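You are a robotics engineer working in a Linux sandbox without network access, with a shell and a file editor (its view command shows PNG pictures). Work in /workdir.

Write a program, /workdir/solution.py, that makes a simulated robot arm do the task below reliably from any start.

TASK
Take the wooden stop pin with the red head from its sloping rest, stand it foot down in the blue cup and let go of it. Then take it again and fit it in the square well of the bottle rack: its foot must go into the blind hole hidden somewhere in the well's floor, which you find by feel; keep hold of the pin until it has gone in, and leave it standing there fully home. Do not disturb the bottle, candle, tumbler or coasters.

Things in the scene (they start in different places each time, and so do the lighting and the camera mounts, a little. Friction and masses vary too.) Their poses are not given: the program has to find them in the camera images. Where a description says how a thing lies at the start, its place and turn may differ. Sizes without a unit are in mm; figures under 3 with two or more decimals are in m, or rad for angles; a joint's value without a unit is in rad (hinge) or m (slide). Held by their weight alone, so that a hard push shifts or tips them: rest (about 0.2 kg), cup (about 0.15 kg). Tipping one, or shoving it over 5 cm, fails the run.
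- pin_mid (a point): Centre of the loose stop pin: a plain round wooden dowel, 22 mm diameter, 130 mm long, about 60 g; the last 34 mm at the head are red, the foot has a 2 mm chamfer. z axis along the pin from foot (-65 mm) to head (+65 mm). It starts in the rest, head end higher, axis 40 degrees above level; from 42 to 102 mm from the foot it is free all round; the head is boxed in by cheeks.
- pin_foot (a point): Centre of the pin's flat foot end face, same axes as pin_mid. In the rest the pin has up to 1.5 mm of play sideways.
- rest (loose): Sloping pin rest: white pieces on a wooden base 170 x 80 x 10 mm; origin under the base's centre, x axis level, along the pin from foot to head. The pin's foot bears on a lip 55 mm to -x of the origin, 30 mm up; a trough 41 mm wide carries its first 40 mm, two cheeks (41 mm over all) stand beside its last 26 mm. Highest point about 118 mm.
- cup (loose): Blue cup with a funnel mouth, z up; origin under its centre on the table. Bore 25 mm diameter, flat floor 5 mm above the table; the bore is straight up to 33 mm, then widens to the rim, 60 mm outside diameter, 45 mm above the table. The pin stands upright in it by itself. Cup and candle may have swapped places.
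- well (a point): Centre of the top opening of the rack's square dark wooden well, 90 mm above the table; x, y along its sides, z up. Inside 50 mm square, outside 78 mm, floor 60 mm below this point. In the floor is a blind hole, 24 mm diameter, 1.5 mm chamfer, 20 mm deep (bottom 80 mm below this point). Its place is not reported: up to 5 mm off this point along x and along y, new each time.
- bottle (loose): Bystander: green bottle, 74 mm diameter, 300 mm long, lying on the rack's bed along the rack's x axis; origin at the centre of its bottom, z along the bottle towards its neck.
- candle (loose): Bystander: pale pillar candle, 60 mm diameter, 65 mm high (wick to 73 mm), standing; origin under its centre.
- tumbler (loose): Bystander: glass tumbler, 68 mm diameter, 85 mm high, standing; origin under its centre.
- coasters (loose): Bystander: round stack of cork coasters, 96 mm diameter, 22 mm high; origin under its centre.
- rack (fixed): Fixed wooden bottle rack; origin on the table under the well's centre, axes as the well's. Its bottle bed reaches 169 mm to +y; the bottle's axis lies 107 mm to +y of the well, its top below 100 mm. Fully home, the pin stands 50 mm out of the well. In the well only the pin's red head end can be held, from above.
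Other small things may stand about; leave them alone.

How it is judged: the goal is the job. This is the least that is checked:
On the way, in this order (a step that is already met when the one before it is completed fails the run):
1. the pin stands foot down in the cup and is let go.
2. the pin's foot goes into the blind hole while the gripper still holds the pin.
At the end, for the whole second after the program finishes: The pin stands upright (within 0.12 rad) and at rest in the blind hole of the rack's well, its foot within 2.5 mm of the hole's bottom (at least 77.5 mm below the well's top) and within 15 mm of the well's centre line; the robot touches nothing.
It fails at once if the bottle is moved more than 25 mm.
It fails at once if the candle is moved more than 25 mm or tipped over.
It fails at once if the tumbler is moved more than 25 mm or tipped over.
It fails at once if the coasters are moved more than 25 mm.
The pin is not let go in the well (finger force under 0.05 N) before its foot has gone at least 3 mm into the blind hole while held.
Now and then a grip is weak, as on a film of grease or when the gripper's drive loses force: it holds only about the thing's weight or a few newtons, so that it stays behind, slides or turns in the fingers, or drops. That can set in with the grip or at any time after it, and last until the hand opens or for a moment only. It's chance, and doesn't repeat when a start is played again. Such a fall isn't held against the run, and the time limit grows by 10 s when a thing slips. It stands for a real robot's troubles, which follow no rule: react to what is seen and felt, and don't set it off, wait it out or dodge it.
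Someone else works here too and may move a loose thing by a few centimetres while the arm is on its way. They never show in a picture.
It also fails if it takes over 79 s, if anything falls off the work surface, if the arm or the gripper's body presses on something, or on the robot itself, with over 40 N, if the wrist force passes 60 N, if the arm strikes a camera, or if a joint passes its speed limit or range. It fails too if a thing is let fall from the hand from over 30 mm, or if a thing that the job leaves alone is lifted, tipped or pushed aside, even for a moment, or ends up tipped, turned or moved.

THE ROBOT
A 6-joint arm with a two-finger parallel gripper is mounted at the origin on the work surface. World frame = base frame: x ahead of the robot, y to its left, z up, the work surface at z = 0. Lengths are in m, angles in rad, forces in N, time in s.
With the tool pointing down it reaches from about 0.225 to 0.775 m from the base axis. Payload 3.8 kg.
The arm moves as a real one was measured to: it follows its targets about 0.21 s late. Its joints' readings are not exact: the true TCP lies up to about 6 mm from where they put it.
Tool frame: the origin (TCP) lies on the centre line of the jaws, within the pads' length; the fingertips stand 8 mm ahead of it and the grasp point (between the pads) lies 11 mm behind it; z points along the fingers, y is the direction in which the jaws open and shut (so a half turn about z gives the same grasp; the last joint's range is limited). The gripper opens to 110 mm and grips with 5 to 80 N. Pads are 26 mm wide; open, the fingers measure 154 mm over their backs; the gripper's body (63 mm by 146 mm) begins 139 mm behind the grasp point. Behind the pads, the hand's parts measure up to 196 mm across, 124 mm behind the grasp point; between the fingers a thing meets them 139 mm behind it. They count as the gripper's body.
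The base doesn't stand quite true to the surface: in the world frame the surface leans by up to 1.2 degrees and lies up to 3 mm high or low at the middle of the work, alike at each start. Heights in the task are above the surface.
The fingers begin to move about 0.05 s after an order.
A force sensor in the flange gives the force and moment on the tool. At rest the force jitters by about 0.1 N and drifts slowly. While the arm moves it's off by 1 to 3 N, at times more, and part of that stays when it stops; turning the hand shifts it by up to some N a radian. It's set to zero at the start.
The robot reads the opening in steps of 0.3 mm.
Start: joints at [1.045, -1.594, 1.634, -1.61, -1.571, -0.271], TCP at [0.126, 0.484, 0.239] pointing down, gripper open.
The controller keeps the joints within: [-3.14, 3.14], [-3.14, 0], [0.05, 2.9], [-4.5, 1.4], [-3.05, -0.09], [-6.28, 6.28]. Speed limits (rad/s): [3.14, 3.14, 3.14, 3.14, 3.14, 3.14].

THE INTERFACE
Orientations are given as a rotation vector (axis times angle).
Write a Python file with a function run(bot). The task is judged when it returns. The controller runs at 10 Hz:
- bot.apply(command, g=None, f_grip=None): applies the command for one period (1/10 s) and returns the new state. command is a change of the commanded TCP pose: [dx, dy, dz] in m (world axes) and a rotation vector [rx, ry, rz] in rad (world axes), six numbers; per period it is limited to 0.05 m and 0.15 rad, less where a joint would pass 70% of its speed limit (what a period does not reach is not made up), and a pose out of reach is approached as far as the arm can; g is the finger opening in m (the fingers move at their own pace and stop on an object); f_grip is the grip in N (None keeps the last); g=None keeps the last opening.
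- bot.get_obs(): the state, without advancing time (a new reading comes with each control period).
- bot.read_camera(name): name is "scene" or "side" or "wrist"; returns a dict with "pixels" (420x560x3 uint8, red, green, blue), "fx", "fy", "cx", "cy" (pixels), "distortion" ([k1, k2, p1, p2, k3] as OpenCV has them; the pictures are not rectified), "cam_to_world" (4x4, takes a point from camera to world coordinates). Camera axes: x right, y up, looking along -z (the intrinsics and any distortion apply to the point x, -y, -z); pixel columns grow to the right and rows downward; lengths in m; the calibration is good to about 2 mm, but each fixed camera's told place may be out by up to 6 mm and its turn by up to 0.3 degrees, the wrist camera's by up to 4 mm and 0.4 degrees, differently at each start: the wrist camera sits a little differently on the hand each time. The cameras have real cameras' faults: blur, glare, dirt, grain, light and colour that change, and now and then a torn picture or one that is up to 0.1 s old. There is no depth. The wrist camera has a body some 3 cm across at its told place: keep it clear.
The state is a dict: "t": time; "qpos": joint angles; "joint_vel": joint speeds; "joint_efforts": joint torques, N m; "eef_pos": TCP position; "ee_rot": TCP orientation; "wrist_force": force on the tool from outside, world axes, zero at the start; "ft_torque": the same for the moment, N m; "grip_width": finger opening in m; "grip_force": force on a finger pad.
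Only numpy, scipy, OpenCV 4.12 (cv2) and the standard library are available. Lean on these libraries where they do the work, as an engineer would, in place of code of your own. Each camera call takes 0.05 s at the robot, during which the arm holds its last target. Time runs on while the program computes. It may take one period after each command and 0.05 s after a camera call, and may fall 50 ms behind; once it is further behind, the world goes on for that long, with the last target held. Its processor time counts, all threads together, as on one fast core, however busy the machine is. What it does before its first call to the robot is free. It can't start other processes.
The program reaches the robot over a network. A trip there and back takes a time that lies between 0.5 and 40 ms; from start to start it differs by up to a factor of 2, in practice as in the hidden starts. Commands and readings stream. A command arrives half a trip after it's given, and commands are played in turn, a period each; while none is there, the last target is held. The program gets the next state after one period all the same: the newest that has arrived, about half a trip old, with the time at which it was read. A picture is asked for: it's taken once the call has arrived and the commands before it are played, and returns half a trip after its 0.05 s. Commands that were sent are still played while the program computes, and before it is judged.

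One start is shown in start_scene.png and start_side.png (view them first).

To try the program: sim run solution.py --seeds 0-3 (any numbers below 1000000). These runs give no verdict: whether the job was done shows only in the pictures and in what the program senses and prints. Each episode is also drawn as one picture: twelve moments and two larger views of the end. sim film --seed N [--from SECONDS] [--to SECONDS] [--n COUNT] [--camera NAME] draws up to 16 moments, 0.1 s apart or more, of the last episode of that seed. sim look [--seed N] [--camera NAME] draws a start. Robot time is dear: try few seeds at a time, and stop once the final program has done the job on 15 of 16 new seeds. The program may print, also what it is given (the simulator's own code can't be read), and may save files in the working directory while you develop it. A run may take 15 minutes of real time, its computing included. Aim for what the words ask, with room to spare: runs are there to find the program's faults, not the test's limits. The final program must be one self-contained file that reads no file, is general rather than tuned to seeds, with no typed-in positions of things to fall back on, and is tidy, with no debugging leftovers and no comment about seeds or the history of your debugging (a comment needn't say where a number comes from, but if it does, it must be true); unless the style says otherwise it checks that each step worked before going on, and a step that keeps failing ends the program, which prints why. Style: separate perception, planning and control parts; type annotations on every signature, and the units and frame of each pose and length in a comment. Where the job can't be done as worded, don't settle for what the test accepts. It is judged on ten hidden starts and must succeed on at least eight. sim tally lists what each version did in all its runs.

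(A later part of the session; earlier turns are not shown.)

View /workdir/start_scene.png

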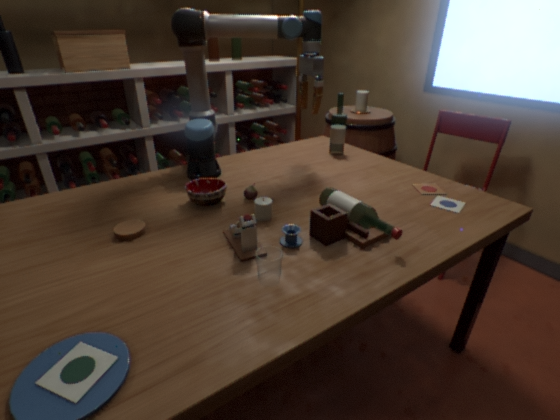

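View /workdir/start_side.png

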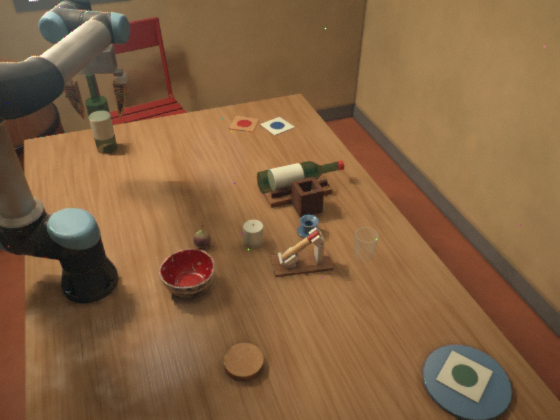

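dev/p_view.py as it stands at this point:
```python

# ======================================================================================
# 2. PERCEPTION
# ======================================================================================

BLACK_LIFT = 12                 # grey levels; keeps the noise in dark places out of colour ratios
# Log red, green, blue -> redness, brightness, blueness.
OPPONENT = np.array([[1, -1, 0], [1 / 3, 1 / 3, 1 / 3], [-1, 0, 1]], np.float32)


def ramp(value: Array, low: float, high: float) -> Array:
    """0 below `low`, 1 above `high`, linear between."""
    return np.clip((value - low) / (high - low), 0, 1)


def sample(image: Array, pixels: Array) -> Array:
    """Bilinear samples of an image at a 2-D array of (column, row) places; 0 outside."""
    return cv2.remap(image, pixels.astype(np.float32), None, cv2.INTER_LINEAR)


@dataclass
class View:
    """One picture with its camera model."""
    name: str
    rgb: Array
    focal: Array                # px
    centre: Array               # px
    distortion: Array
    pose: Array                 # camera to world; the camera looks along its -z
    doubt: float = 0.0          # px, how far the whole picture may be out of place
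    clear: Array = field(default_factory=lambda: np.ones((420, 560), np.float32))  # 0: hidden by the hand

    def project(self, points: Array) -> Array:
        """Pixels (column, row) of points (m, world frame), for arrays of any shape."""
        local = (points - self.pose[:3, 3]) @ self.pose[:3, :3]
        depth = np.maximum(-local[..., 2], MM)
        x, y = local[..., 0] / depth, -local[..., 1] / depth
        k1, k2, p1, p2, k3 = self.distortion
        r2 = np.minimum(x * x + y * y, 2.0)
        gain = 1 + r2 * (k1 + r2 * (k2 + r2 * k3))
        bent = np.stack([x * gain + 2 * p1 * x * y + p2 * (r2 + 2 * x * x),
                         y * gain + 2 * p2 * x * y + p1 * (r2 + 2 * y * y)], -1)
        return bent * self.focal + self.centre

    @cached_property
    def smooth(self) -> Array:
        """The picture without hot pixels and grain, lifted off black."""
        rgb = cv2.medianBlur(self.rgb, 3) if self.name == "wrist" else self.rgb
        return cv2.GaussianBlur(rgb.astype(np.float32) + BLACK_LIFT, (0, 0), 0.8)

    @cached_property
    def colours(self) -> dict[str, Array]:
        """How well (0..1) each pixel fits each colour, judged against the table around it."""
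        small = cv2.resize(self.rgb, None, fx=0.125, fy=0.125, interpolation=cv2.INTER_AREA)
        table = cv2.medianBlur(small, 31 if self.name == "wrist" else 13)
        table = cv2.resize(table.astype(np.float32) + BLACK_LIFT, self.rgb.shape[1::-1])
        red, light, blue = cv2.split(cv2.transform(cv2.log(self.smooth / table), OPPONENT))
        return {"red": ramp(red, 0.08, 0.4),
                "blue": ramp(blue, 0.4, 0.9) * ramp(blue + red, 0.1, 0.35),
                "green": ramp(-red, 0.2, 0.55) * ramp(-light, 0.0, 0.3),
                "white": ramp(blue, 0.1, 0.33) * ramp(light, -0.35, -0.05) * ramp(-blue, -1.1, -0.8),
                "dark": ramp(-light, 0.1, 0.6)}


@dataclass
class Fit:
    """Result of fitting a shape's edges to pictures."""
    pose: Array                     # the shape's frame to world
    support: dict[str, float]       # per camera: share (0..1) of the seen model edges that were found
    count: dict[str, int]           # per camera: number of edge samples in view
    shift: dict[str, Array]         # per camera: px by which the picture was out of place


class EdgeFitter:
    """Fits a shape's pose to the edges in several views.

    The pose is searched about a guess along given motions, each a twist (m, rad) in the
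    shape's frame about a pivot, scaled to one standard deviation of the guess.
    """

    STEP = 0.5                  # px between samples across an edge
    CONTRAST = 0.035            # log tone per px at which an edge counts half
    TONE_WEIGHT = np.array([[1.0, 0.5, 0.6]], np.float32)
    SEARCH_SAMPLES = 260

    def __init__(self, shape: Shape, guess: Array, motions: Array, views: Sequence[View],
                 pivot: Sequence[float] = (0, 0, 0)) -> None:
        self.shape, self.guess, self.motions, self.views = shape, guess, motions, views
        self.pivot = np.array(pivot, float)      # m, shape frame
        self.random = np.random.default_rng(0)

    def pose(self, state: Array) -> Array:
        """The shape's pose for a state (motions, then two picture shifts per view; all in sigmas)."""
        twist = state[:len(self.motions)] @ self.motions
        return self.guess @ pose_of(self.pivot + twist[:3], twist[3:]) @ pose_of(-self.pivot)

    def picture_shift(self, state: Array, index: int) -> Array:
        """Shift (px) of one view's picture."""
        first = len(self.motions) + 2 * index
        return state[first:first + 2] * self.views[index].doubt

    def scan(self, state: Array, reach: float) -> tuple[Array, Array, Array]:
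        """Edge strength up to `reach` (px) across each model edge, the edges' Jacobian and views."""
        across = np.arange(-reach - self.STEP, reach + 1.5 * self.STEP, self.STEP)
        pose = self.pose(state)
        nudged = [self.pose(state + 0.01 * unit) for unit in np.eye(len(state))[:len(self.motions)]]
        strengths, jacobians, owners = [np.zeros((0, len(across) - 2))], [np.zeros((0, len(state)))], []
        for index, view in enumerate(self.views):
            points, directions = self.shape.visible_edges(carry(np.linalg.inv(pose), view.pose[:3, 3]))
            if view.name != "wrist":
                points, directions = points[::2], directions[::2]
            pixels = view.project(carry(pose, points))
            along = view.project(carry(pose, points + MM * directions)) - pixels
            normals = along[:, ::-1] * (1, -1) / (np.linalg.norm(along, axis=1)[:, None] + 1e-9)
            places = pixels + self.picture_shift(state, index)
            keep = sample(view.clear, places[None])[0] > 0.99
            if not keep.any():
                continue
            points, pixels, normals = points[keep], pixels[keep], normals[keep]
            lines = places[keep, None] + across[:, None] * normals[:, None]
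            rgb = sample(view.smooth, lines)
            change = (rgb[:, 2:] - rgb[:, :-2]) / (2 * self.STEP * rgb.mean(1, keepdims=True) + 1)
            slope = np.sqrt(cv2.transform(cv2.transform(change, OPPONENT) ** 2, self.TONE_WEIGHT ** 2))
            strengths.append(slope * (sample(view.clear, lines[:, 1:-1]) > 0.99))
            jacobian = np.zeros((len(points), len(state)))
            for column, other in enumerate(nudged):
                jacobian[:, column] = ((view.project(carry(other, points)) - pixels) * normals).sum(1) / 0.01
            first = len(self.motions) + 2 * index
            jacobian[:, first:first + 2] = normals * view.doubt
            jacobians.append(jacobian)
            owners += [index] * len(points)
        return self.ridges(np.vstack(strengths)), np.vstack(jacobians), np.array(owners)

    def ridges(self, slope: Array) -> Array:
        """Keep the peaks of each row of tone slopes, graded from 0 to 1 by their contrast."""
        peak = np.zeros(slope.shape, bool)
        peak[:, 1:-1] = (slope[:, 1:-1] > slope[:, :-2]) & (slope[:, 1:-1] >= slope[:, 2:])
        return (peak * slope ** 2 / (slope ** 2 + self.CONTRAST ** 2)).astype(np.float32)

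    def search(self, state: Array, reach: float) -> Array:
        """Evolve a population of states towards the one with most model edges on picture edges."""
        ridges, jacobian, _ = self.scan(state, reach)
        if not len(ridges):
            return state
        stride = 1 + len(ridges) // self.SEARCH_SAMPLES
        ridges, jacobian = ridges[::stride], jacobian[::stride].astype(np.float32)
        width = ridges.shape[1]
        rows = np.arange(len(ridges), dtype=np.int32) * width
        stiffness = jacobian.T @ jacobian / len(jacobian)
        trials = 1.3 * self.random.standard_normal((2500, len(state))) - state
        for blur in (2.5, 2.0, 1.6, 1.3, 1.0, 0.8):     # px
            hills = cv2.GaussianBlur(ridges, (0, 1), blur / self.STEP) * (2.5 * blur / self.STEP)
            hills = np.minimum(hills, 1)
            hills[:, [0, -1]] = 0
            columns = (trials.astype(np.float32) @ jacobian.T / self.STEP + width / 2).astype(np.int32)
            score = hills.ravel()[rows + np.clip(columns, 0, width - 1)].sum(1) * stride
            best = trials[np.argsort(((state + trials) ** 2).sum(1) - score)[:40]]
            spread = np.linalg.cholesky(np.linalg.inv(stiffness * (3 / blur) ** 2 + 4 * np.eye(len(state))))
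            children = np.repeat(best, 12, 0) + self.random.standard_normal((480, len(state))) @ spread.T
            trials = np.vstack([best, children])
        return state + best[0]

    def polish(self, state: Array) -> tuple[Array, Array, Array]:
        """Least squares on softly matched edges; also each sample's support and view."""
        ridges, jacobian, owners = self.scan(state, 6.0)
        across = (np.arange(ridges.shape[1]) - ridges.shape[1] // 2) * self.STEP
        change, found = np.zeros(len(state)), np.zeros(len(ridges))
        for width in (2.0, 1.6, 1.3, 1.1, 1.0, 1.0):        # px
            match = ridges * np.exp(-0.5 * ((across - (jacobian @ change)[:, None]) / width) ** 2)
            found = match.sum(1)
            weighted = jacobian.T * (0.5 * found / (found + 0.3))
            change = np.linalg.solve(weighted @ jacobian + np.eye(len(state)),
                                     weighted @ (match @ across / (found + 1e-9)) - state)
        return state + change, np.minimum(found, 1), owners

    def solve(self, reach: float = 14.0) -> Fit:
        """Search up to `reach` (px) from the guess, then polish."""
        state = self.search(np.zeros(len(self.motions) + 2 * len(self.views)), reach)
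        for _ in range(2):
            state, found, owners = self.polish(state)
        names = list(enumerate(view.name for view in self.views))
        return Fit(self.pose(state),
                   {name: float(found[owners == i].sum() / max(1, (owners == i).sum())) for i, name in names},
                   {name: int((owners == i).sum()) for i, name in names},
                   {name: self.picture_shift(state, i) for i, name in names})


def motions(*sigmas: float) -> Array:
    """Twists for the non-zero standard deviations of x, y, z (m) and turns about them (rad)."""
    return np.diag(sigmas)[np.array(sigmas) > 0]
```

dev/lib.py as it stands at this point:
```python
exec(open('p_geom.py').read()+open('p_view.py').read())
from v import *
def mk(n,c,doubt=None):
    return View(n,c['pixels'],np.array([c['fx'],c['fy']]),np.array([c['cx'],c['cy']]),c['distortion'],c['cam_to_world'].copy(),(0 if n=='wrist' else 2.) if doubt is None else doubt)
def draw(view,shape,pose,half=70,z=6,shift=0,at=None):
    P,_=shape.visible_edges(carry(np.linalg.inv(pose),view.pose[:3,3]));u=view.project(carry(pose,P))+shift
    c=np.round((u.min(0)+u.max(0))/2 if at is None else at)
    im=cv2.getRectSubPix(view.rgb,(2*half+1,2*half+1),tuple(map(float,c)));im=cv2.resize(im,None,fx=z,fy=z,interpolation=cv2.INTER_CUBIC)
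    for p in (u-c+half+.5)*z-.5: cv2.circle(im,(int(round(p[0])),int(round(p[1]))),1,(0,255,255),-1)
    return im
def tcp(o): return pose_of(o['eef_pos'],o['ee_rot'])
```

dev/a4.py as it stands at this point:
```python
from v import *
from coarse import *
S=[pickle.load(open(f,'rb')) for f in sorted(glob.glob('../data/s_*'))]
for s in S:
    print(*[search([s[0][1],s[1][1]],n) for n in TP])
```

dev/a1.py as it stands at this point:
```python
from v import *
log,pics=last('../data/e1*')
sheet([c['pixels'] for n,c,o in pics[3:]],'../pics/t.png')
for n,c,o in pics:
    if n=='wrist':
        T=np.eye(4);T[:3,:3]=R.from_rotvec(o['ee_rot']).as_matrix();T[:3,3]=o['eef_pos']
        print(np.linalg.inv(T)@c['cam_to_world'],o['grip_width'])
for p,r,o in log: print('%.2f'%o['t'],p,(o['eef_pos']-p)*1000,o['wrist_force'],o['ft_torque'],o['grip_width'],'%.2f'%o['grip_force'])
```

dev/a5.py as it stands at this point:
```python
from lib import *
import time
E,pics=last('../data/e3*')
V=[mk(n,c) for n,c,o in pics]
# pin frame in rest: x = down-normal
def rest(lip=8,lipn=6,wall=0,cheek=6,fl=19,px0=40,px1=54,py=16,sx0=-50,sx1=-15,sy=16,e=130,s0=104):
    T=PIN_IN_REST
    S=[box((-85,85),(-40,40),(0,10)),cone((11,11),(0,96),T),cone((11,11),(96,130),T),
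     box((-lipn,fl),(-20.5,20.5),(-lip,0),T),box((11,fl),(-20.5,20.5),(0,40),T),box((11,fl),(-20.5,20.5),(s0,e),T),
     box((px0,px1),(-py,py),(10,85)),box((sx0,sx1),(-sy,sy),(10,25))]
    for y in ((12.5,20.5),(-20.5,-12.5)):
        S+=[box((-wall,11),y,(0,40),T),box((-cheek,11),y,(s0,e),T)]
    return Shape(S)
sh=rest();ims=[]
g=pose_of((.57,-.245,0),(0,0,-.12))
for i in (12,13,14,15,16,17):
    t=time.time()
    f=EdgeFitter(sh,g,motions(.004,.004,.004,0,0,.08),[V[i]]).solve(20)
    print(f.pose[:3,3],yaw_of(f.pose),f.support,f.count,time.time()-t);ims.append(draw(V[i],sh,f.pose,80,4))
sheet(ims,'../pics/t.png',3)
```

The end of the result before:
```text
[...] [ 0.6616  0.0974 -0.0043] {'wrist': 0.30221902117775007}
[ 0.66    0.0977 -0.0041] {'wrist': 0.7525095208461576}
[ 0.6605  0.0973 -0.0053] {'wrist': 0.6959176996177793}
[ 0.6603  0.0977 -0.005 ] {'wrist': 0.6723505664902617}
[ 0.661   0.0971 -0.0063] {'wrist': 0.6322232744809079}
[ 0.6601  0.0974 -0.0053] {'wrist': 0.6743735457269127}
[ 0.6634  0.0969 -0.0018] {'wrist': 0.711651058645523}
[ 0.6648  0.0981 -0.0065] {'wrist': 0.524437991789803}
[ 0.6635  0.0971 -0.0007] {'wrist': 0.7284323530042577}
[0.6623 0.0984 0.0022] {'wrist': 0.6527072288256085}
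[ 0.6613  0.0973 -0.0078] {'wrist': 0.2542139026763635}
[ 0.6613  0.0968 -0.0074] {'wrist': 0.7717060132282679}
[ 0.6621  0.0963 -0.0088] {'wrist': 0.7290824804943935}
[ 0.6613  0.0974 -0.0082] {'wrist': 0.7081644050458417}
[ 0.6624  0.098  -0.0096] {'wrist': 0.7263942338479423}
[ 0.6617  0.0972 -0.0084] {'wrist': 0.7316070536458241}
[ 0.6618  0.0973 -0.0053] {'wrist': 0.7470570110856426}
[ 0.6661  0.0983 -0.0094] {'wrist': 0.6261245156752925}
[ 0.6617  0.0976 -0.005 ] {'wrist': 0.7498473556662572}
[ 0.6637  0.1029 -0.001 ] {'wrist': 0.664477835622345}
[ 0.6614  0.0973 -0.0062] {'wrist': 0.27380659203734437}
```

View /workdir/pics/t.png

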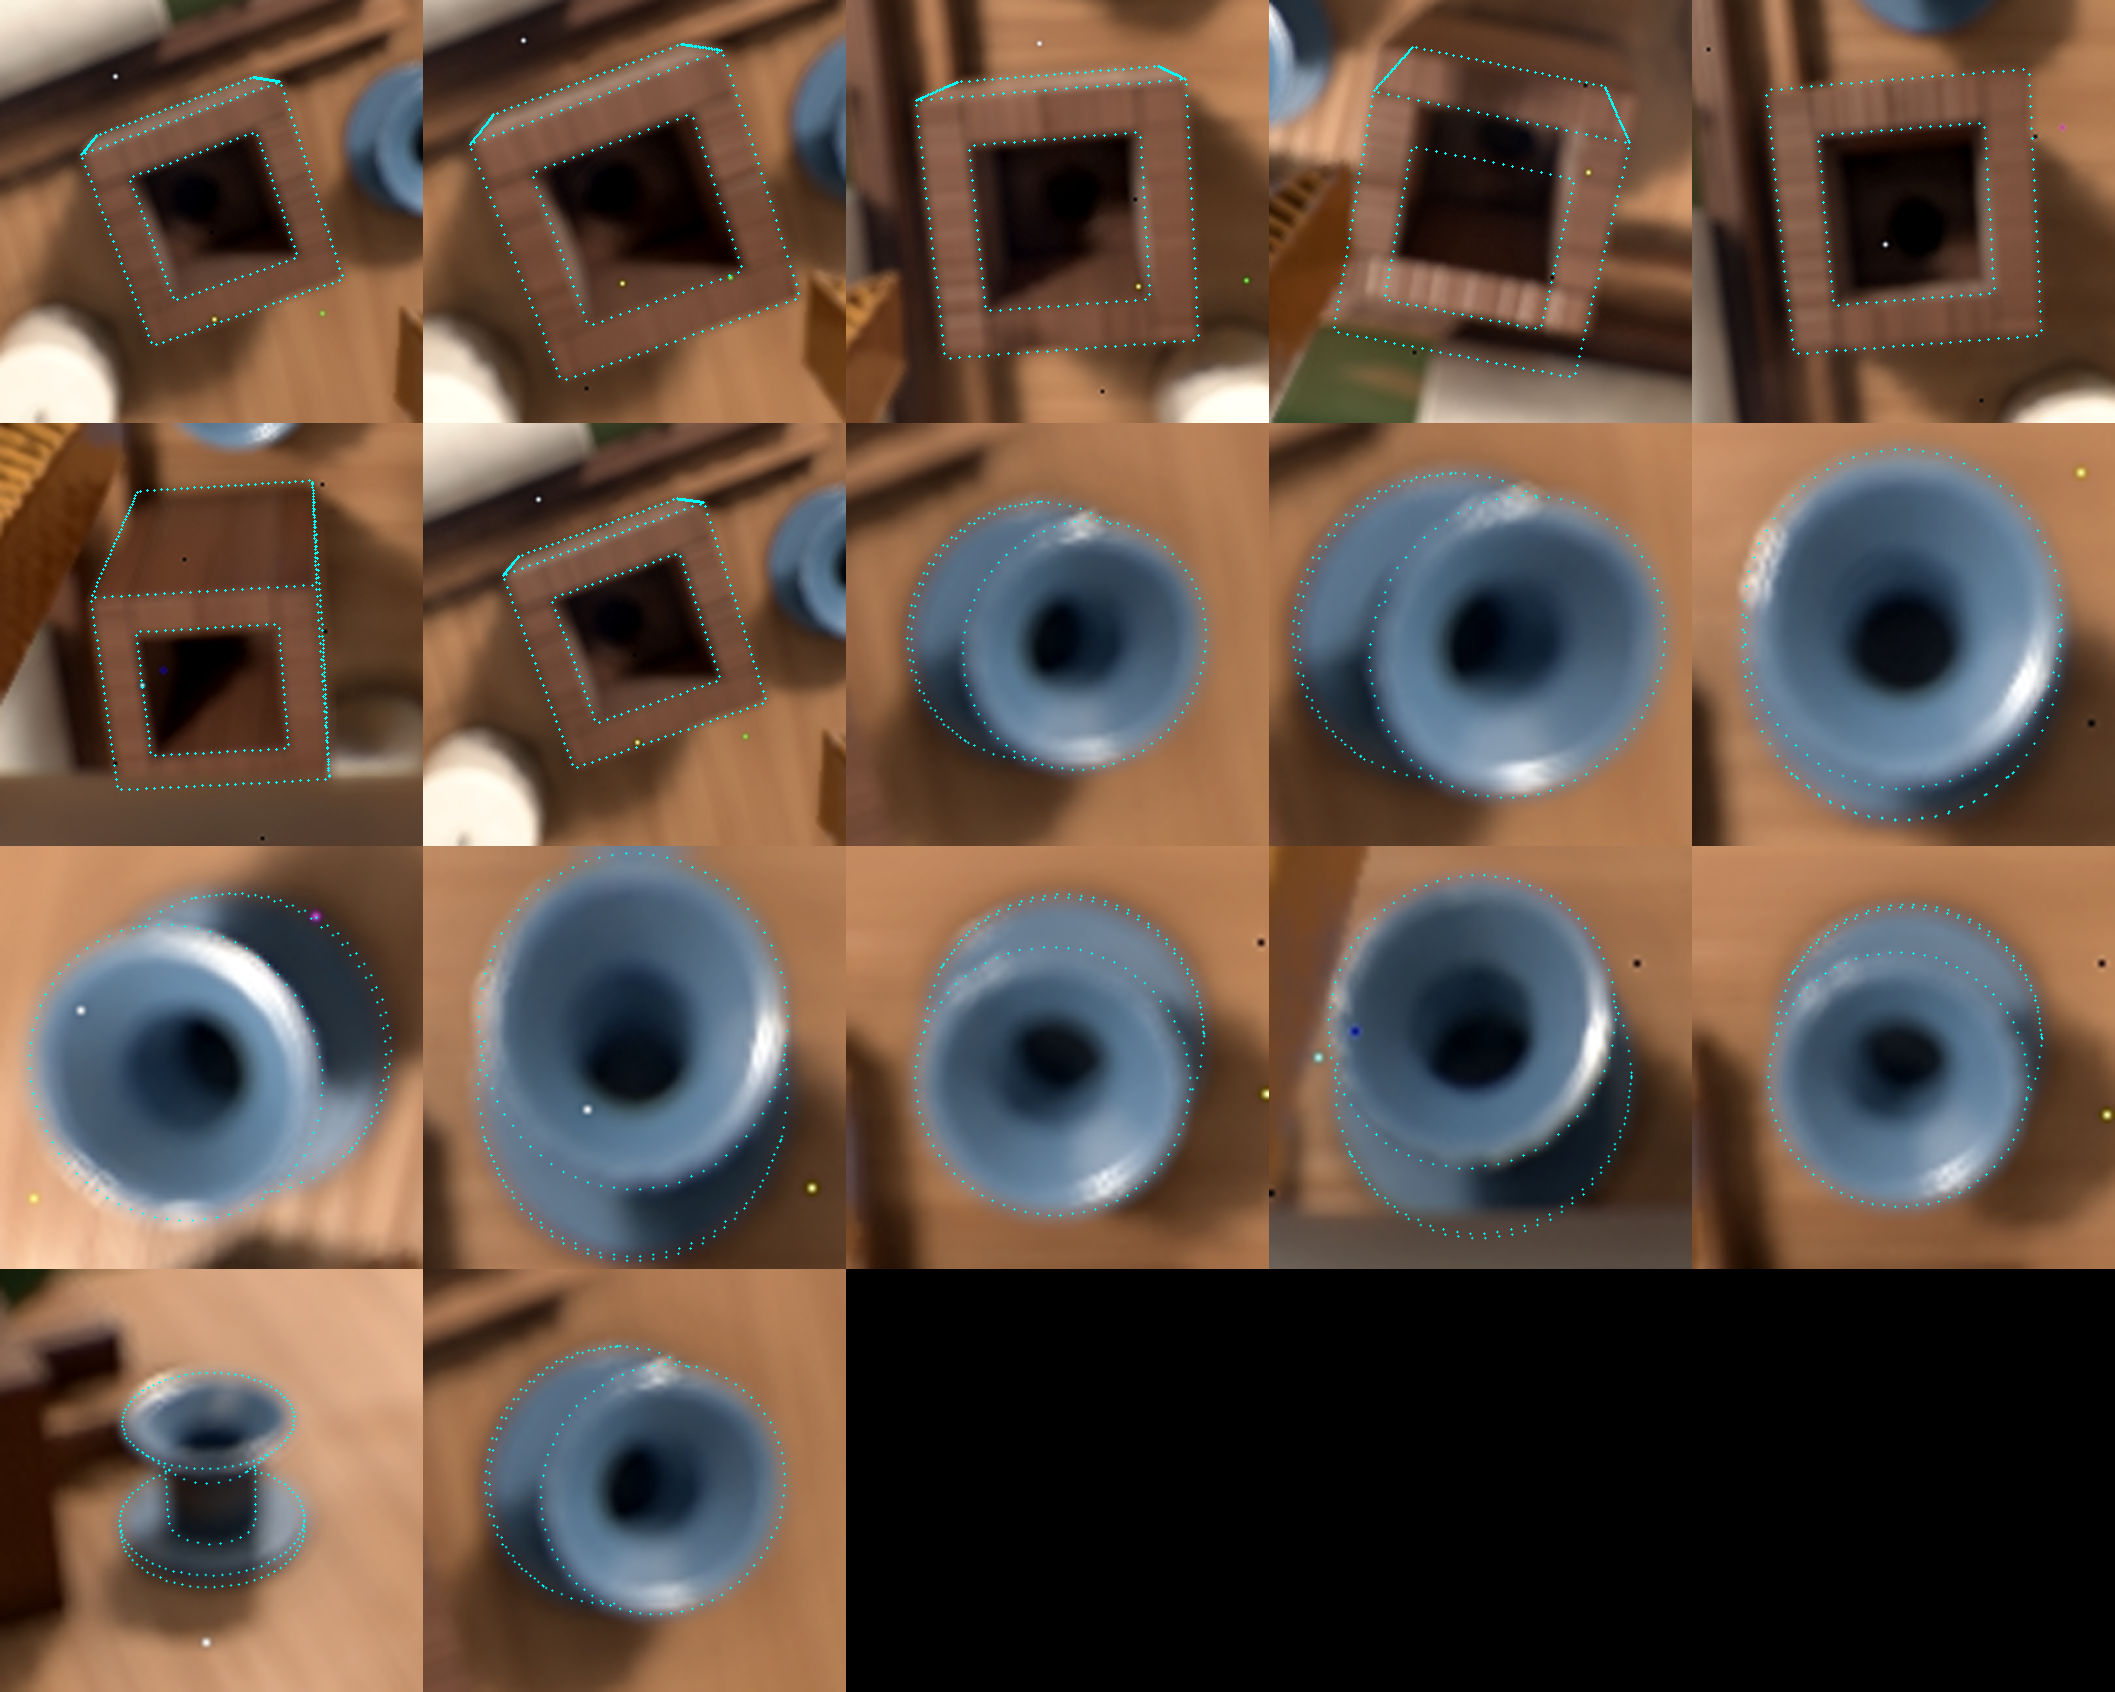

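```bash
cd /workdir/dev; cat > p_things.py <<'EOF'

# ---- the things ----------------------------------------------------------------------

def pin_solids(pose: Array = np.eye(4)) -> list[Solid]:
    """The pin's wooden and red parts, at `pose` in the frame of the shape they go into."""
    return [cone((11, 11), (1, 96), pose), cone((11, 11), (96, 130), pose)]


def rest_solids() -> list[Solid]:
    """The rest (rest frame); trough and cheeks are laid out in the frame of the pin it holds."""
    solids = [box((-85, 85), (-40, 40), (0, 10)), box((40, 56), (-18, 18), (10, 85)),
              box((-6, 19), (-20.5, 20.5), (-8, 0), PIN_IN_REST),
              box((11, 19), (-20.5, 20.5), (0, 40), PIN_IN_REST),
              box((11, 19), (-20.5, 20.5), (104, 130), PIN_IN_REST)]
    for side in ((12.5, 20.5), (-20.5, -12.5)):
        solids += [box((0, 11), side, (0, 40), PIN_IN_REST), box((-6, 11), side, (104, 130), PIN_IN_REST)]
    return solids


def cup_solids() -> list[Solid]:
    """The cup's foot plate, stem and funnel (cup frame)."""
    return [cone((33.5, 33.5), (0, 5)), cone((16, 16), (5, 30)), cone((16, 30), (30, 45))]


def finger_solids(opening: float, length: float = 105.0) -> list[Solid]:
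    """The last `length` (mm) of the two fingers (tool frame) at an opening (m)."""
    half, back = opening / MM / 2, 1 + 0.292 * (length + 8)
    return [Solid(rectangle((-13, 13), (side * half, side * (half + back)), -length) * MM,
                  rectangle((-13, 13), (side * half, side * (half + 1)), 8) * MM) for side in (1, -1)]


GRIPPER_BODY = box((-31.5, 31.5), (-73, 73), (-185, -163))      # tool frame, as the wrist camera sees it
PIN_IN_CUP = pose_of((0, 0, CUP_FLOOR))                         # cup frame
PIN = Shape(pin_solids())


@dataclass
class Thing:
    """What a thing looks like: its edges, and colours expected at points (m, its own frame)."""
    name: str
    shape: Shape
    marks: list[tuple[str, float, Array]]       # colour, weight (negative: should be absent), points
    round: bool = False


def along_pin(pose: Array, *distances: float) -> Array:
    """Points (m, the pose's parent frame) on a pin's axis at distances (mm) from its foot."""
    return carry(pose, np.outer(distances, UP) * MM)


REST = Thing("rest", Shape(rest_solids() + pin_solids(PIN_IN_REST)), [
    ("red", 1.0, along_pin(PIN_IN_REST, 103, 112, 121) + 6 * MM * UP),
    ("white", 0.7, np.array([(48, 0, 30), (48, 0, 50), (48, 16, 100), (48, -16, 100)]) * MM),
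    ("white", 1.0, np.array([(-60, 0, 25), (-42, 17, 35), (-42, -17, 35)]) * MM),
    ("red", -1.0, circle(70, 100, 8) * MM), ("odd", -1.5, circle(110, 0, 10) * MM)])
CUP = Thing("cup", Shape(cup_solids()), [
    ("blue", 1.0, np.vstack([circle(22, 40, 8), circle(24, 5, 8)]) * MM),
    ("blue", -1.0, circle(45, 25, 8) * MM), ("blue", -1.0, circle(75, 10, 8) * MM)], round=True)
CUP_WITH_PIN = Thing("cup with the pin", Shape(cup_solids() + pin_solids(PIN_IN_CUP)), CUP.marks + [
    ("red", 1.0, along_pin(PIN_IN_CUP, 105, 115, 128)), ("red", -1.0, circle(35, 120, 8) * MM)], round=True)
RACK = Thing("rack", Shape([box((-39, 39), (-39, 39), (0, 90))], [rectangle((-25, 25), (-25, 25), 90) * MM]), [
    ("dark", 1.0, np.vstack([circle(18, 90, 6), circle(30, 30, 6)]) * MM),
    ("green", 0.5, np.array([(x, 107, 60) for x in (-125, 45, 75, 110)]) * MM),
    ("white", 0.5, np.array([(x, 107, 70) for x in (-90, -60, -30, 0)]) * MM),
    ("dark", -0.5, np.array([(80, -60, 0), (-80, -60, 0), (0, -100, 0)]) * MM)])


def colour_search(thing: Thing, views: Sequence[View], centre: Array, half_size: Sequence[float],
                  yaws: Iterable[float], count: int = 1) -> list[tuple[float, Array]]:
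    """Best (score, pose) places for a thing's colours, standing level at the height of `centre`.

    The search covers `half_size` (m, world x and y) about `centre` (m, world frame).
    """
    cell = 5 * MM if max(half_size) > 0.15 else 2.5 * MM
    margin = int(max(np.linalg.norm(points[:, :2], axis=1).max() for _, _, points in thing.marks) / cell) + 1
    cells = [int(half / cell) for half in half_size]
    xs, ys = (centre[i] + cell * np.arange(-cells[i] - margin, cells[i] + margin + 1) for i in (0, 1))
    plane = np.dstack([*np.meshgrid(xs, ys, indexing="ij"), np.zeros((len(xs), len(ys)))])
    pixels: dict[int, list[Array]] = {}
    layers: dict[tuple[str, int], Array] = {}

    def layer(colour: str, height: float) -> Array:
        """Mean over the views of a colour on the level plane `height` (m) above the table."""
        level = round(height / (10 * MM))
        if level not in pixels:
            pixels[level] = [view.project(plane + (centre[2] + level * 10 * MM) * UP) for view in views]
        if (colour, level) not in layers:
            layers[colour, level] = sum(sample(view.colours[colour], at)
                                        for view, at in zip(views, pixels[level])) / len(views)
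        return layers[colour, level]

    rows, columns = 2 * cells[0] + 1, 2 * cells[1] + 1
    best, best_yaw = np.full((rows, columns), -np.inf, np.float32), np.zeros((rows, columns))
    for yaw in [0.0] if thing.round else yaws:
        score = np.zeros_like(best)
        for colour, weight, points in thing.marks:
            for x, y, z in carry(pose_of(rotvec=yaw * UP), points):
                i, j = margin + round(x / cell), margin + round(y / cell)
                score += weight / len(points) * layer(colour, z)[i:i + rows, j:j + columns]
        best_yaw[score > best] = yaw
        best = np.maximum(best, score)
    found = []
    for _ in range(count):
        i, j = np.unravel_index(best.argmax(), best.shape)
        found.append((float(best[i, j]), pose_of((xs[margin + i], ys[margin + j], centre[2]), best_yaw[i, j] * UP)))
        cv2.circle(best, (int(j), int(i)), int(0.05 / cell), -np.inf, -1)
    return found


class Eyes:
    """Takes pictures and finds things in them.

    The wrist camera is corrected against the fingers, and the fixed cameras against the wrist
    camera, so that every pose returned is in the world frame as the arm's readings have it.
    """

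    FIXED = ("scene", "side")
    WORK_CENTRE = np.array([0.5, 0.0, 0.0])     # m, world frame: the surface within the arm's reach
    WORK_HALF_SIZE = (0.3, 0.5)                 # m

    def __init__(self, bot: Any) -> None:
        self.bot = bot
        self.mount = np.eye(4)                  # true wrist camera in the frame of the told one
        self.shift = {name: np.zeros(2) for name in self.FIXED}     # px
        self.doubt = {name: 2.0 for name in self.FIXED}             # px

    def view(self, name: str, frames: int = 1) -> View:
        """One camera's picture; three frames are merged by their median, two by their mean."""
        shots = [self.bot.read_camera(name) for _ in range(frames)]
        pictures, shot = [np.asarray(s["pixels"]) for s in shots], shots[-1]
        rgb = cv2.addWeighted(pictures[0], 0.5, pictures[-1], 0.5, 0)
        if frames == 3:
            a, b, c = pictures
            rgb = np.maximum(np.minimum(a, b), np.minimum(np.maximum(a, b), c))
        view = View(name, rgb, np.array([shot["fx"], shot["fy"]]), np.array([shot["cx"], shot["cy"]]),
                    np.array(shot["distortion"]), np.array(shot["cam_to_world"]))
        if name == "wrist":
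            view.pose = view.pose @ self.mount
        else:
            view.centre, view.doubt = view.centre + self.shift[name], self.doubt[name]
        return view

    def wrist_view(self, frames: int = 2) -> View:
        """The wrist camera's picture with the hand masked out."""
        view, state = self.view("wrist", frames), self.bot.get_obs()
        tool = pose_of(state["eef_pos"], state["ee_rot"])
        hidden = np.zeros(view.clear.shape, np.uint8)
        for solid in finger_solids(state["grip_width"], 135.0):
            corners = view.project(carry(tool, np.vstack([solid.bottom, solid.top])))
            cv2.fillConvexPoly(hidden, cv2.convexHull(np.round(corners).astype(np.int32)), 1)
        hidden[int(view.project(carry(tool, GRIPPER_BODY.top))[:, 1].min()) - 4:] = 1
        view.clear = 1 - cv2.dilate(hidden, np.ones((5, 5))).astype(np.float32)
        return view

    def all_views(self) -> list[View]:
        """Pictures of the wrist camera (first) and the two fixed cameras."""
        return [self.wrist_view()] + [self.view(name, 2) for name in self.FIXED]

    def calibrate_wrist(self) -> None:
        """Find how the wrist camera really sits on the hand, from the fingers and body in its picture."""
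        view, state = self.view("wrist", 3), self.bot.get_obs()
        tool = pose_of(state["eef_pos"], state["ee_rot"])
        hand = Shape(finger_solids(state["grip_width"]) + [GRIPPER_BODY])
        fit = EdgeFitter(hand, tool, motions(*[2.5 * MM] * 3, *[0.003] * 3), [view],
                         carry(np.linalg.inv(tool), view.pose[:3, 3])).solve(26)
        self.mount = np.linalg.inv(view.pose) @ tool @ np.linalg.inv(fit.pose) @ view.pose

    def survey(self) -> list[Array]:
        """Poses of rest, cup and rack to about 1 cm, from the fixed cameras."""
        views = [self.view(name, 3) for name in self.FIXED]
        poses = []
        for thing in (REST, CUP, RACK):
            rated = []
            for score, guess in colour_search(thing, views, self.WORK_CENTRE, self.WORK_HALF_SIZE,
                                              np.radians(np.arange(0, 360, 10)), 2):
                fit = EdgeFitter(thing.shape, guess, self.standing(thing, 6 * MM, 2 * MM, 0.15), views).solve(8)
                rated.append((score + 3 * float(np.mean(list(fit.support.values()))), fit.pose))
            poses.append(max(rated, key=lambda pair: pair[0])[1])
        return poses

    @staticmethod
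    def standing(thing: Thing, across: float, height: float, yaw: float) -> Array:
        """Motions of a thing that stands on the table, given sigmas in m, m and rad."""
        return motions(across, across, height, 0, 0, 0 if thing.round else yaw)

    def locate(self, thing: Thing, guess: Array, views: Sequence[View], spread: float = 0.06) -> tuple[float, Fit]:
        """Colour score and edge fit of a thing within `spread` (m) of a guessed pose."""
        score, near = colour_search(thing, views, guess[:3, 3], (spread, spread),
                                    yaw_of(guess) + np.radians(np.arange(-24, 25, 6)))[0]
        return score, EdgeFitter(thing.shape, near, self.standing(thing, 4 * MM, 4 * MM, 0.08), views).solve(14)

    def align_fixed(self, fit: Fit) -> None:
        """Adopt the picture shifts of a fit that the wrist camera has anchored."""
        for name in self.FIXED:
            if fit.support[name] > 0.25:
                self.shift[name] = self.shift[name] + fit.shift[name]
                self.doubt[name] = 1.0

EOF
python3 - <<'EOF'
s=open('p_view.py').read()
s=s.replace('''        return {"red": ramp(red, 0.08, 0.4),
                "blue": ramp(blue, 0.4, 0.9) * ramp(blue + red, 0.1, 0.35),
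                "green": ramp(-red, 0.2, 0.55) * ramp(-light, 0.0, 0.3),
                "white": ramp(blue, 0.1, 0.33) * ramp(light, -0.35, -0.05) * ramp(-blue, -1.1, -0.8),
                "dark": ramp(-light, 0.1, 0.6)}
''','''        maps = {"red": ramp(red, 0.08, 0.4),
                "blue": ramp(blue, 0.4, 0.9) * ramp(blue + red, 0.1, 0.35),
                "green": ramp(-red, 0.2, 0.55) * ramp(-light, 0.0, 0.3),
                "white": ramp(blue, 0.1, 0.33) * ramp(light, -0.35, -0.05) * ramp(-blue, -1.1, -0.8),
                "dark": ramp(-light, 0.1, 0.6),
                "odd": np.maximum(ramp(np.abs(red), 0.08, 0.3), ramp(blue, 0.15, 0.4))}
        return {colour: match * self.clear for colour, match in maps.items()}
''')
open('p_view.py','w').write(s)
s=open('lib.py').read()
s=s.replace("open('p_view.py').read())","open('p_view.py').read()+open('p_things.py').read())")
s+='''
class Fake:
    def __init__(s,pics): s.pics=pics; s.k={}
    def read_camera(s,n):
        L=[c for m,c,o in s.pics if m==n]; i=s.k.get(n,0); s.k[n]=i+1; return L[i%len(L)]
    def get_obs(s): return s.pics[-1][2]
'''
open('lib.py','w').write(s)
EOF
cat > a9.py <<'EOF'
from lib import *
import time
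S=[pickle.load(open(f,'rb')) for f in sorted(glob.glob('../data/s_*'))]
ims=[];M=[]
for s in S:
    e=Eyes(Fake(s));t=time.time();e.calibrate_wrist();P=e.survey();t=time.time()-t
    M.append(np.r_[e.mount[:3,3]*1000,np.degrees(turn_between(np.eye(4),e.mount))])
    print(M[-1].round(1),*[np.r_[p[:3,3],yaw_of(p)].round(3) for p in P],'%.2f'%t)
    row=[]
    for n in('side','scene'):
        v=e.view(n,2);row+=[draw(v,th.shape,p,40 if th is REST else 26,4) for th,p in zip((REST,CUP,RACK),P)]
    ims.append(np.hstack([cv2.resize(r,(165,165),interpolation=cv2.INTER_AREA) for r in row]))
print(np.mean(M,0),np.std(M,0))
sheet(ims,'../pics/t.png',2)
E,pics=last('../data/e3*')
for p in pics[2:]:
    e=Eyes(Fake([p]));e.calibrate_wrist();print(np.r_[e.mount[:3,3]*1000,np.degrees(turn_between(np.eye(4),e.mount))].round(1))
EOF
python3 a9.py
```

View /workdir/pics/t.png

```text
[-2.5  1.7  0.7  0.2 -0.1 -0.3] [ 0.578 -0.293  0.001 -0.584] [ 0.51  -0.062  0.     0.   ] [ 0.664  0.266  0.001 -0.287] 0.91
[-0.6  2.2  2.4  0.   0.2  0.1] [ 0.586 -0.257  0.002 -0.053] [0.686 0.078 0.001 0.   ] [ 0.621  0.205  0.    -0.271] 0.81
[ 1.3  1.4  1.4  0.  -0.1 -0.1] [ 0.559 -0.314  0.001 -0.084] [ 0.571 -0.036 -0.     0.   ] [ 0.637  0.232 -0.     0.306] 0.70
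[-0.4 -0.1 -0.3  0.  -0.  -0.2] [ 0.568 -0.252  0.001 -0.088] [ 0.677  0.072 -0.     0.   ] [ 0.561  0.097 -0.     0.087] 0.68
[-1.7 -2.3  1.8 -0.  -0.1 -0.2] [ 0.564 -0.277  0.001 -0.007] [ 0.479 -0.114  0.     0.   ] [ 0.651  0.115  0.    -0.245] 0.78
[-1.8 -2.2  2.6 -0.3  0.1  0.1] [ 0.514 -0.155  0.002  0.219] [0.56  0.008 0.    0.   ] [ 0.489  0.257 -0.    -0.112] 0.81
[-2.5  0.5 -1.3  0.  -0.  -0.1] [ 0.622 -0.23   0.002  0.288] [ 0.578 -0.082  0.     0.   ] [ 0.526  0.134  0.    -0.057] 0.82
[ 0.2  0.1  0.8  0.  -0.  -0.1] [ 0.449 -0.253  0.001 -0.465] [ 0.584 -0.073  0.     0.   ] [ 0.656  0.218  0.    -0.16 ] 0.79
[ 0.8  0.2 -0.3  0.   0.1  0.1] [ 0.515 -0.181  0.    -0.196] [ 0.618 -0.092 -0.001  0.   ] [ 0.433  0.312 -0.     0.218] 0.75
[-2.7  0.4  0.1 -0.1  0.  -0.1] [ 0.464 -0.344  0.001 -0.247] [ 0.605 -0.105  0.     0.   ] [ 0.551  0.204 -0.     0.199] 0.53
[-2.5  1.4  2.1  0.2  0.1  0. ] [ 0.512 -0.295  0.002 -0.411] [0.42  0.111 0.    0.   ] [ 0.506  0.274  0.    -0.271] 0.64
[ 1.1  1.6  3.8 -0.  -0.1 -0.2] [ 0.485 -0.3    0.001 -0.245] [ 0.567 -0.064 -0.     0.   ] [ 0.563  0.215 -0.    -0.21 ] 0.72
[ 1.9  0.6  0.9 -0.  -0.1 -0. ] [ 0.494 -0.237  0.001 -0.071] [ 0.459  0.093 -0.     0.   ] [ 0.601  0.174 -0.    -0.277] 0.67
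[-1.4  0.2  0.2 -0.1 -0.   0. ] [ 0.562 -0.32   0.001 -0.303] [ 0.471 -0.104 -0.     0.   ] [ 0.434  0.239 -0.    -0.184] 0.65
[-1.8  1.6  1.3  0.  -0.  -0. ] [ 0.53  -0.183  0.001 -0.015] [ 0.584 -0.054 -0.     0.   ] [ 0.623  0.127 -0.     0.255] 0.66
[-2.3  0.3 -1.1 -0.2  0.1  0.1] [ 0.513 -0.123  0.    -0.139] [ 0.559  0.043 -0.     0.   ] [ 0.641  0.226 -0.    -0.15 ] 0.71
[-0.   1.9 -0.3  0.   0.1  0.1] [ 0.617 -0.082  0.     0.243] [ 0.447 -0.058 -0.     0.   ] [ 0.533  0.076 -0.    -0.079] 0.78
[-1.3  3.   0.7  0.   0.   0.1] [ 0.489 -0.151  0.001  0.249] [ 0.432 -0.056 -0.     0.   ] [ 0.453  0.127 -0.    -0.265] 0.83
[-0.1 -1.3 -1.5 -0.2  0.1  0. ] [ 0.526 -0.25   0.001  0.161] [ 0.451 -0.128  0.     0.   ] [ 0.587  0.195  0.    -0.098] 0.75
[ 1.2  0.6  0.2 -0.2  0.   0.2] [ 0.626 -0.224  0.002  0.04 ] [ 0.575 -0.016 -0.001  0.   ] [ 0.619  0.216 -0.    -0.274] 0.73
[-1.9 -0.4 -0.5  0.  -0.2 -0.1] [ 0.606 -0.181  0.001 -0.301] [ 0.423 -0.041  0.     0.   ] [ 0.469  0.232 -0.     0.009] 0.64
[-0.7 -0.6  0.2 -0.1  0.1 -0. ] [ 0.525 -0.223  0.001 -0.527] [ 0.525  0.048 -0.     0.   ] [ 0.5    0.219  0.    -0.238] 0.63
[-0.9  1.   2.6 -0.1  0.1 -0.1] [ 0.53  -0.342  0.002 -0.554] [0.576 0.037 0.    0.   ] [0.567 0.2   0.001 0.079] 0.65
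[-1.6  2.   0.5  0.1  0.1  0.1] [ 0.469 -0.302  0.    -0.371] [ 0.691 -0.004 -0.001  0.   ] [ 0.473  0.304 -0.    -0.236] 0.73
[-0.8372  0.5731  0.7162 -0.0215  0.0089 -0.0338] [1.3656 1.2965 1.3041 0.114  0.0933 0.122 ]
[-0.5 -0.2 -0.4  0.1 -0.  -0.2]
[-1.2  0.3  0.6  0.1 -0.1 -0.1]
[-0.7  0.2  0.2 -0.  -0.  -0.2]
[-1.6  0.  -0.2 -0.1 -0.1 -0.2]
[-1.5  0.7  1.1 -0.1 -0.2 -0.1]
[-1.5 -0.1 -0.3 -0.  -0.1 -0.1]
[-1.3 -0.1 -0.3 -0.  -0.  -0.2]
[-1.6  0.   0.2  0.  -0.2 -0.1]
[-2.1 -0.5 -1.   0.  -0.2 -0. ]
[-1.4 -0.  -0.3 -0.1 -0.  -0.2]
[-1.3 -0.2 -0.1  0.1 -0.1 -0.1]
[-1.4 -0.3 -0.5  0.1 -0.1 -0.1]
[-1.2  0.5  0.8  0.  -0.1 -0.1]
[-1.3 -0.3 -1.  -0.1 -0.1 -0.1]
[-1.3  0.4  1.1  0.1 -0.1 -0.1]
[-1.4  0.2  0.1 -0.1 -0.1 -0.1]
```

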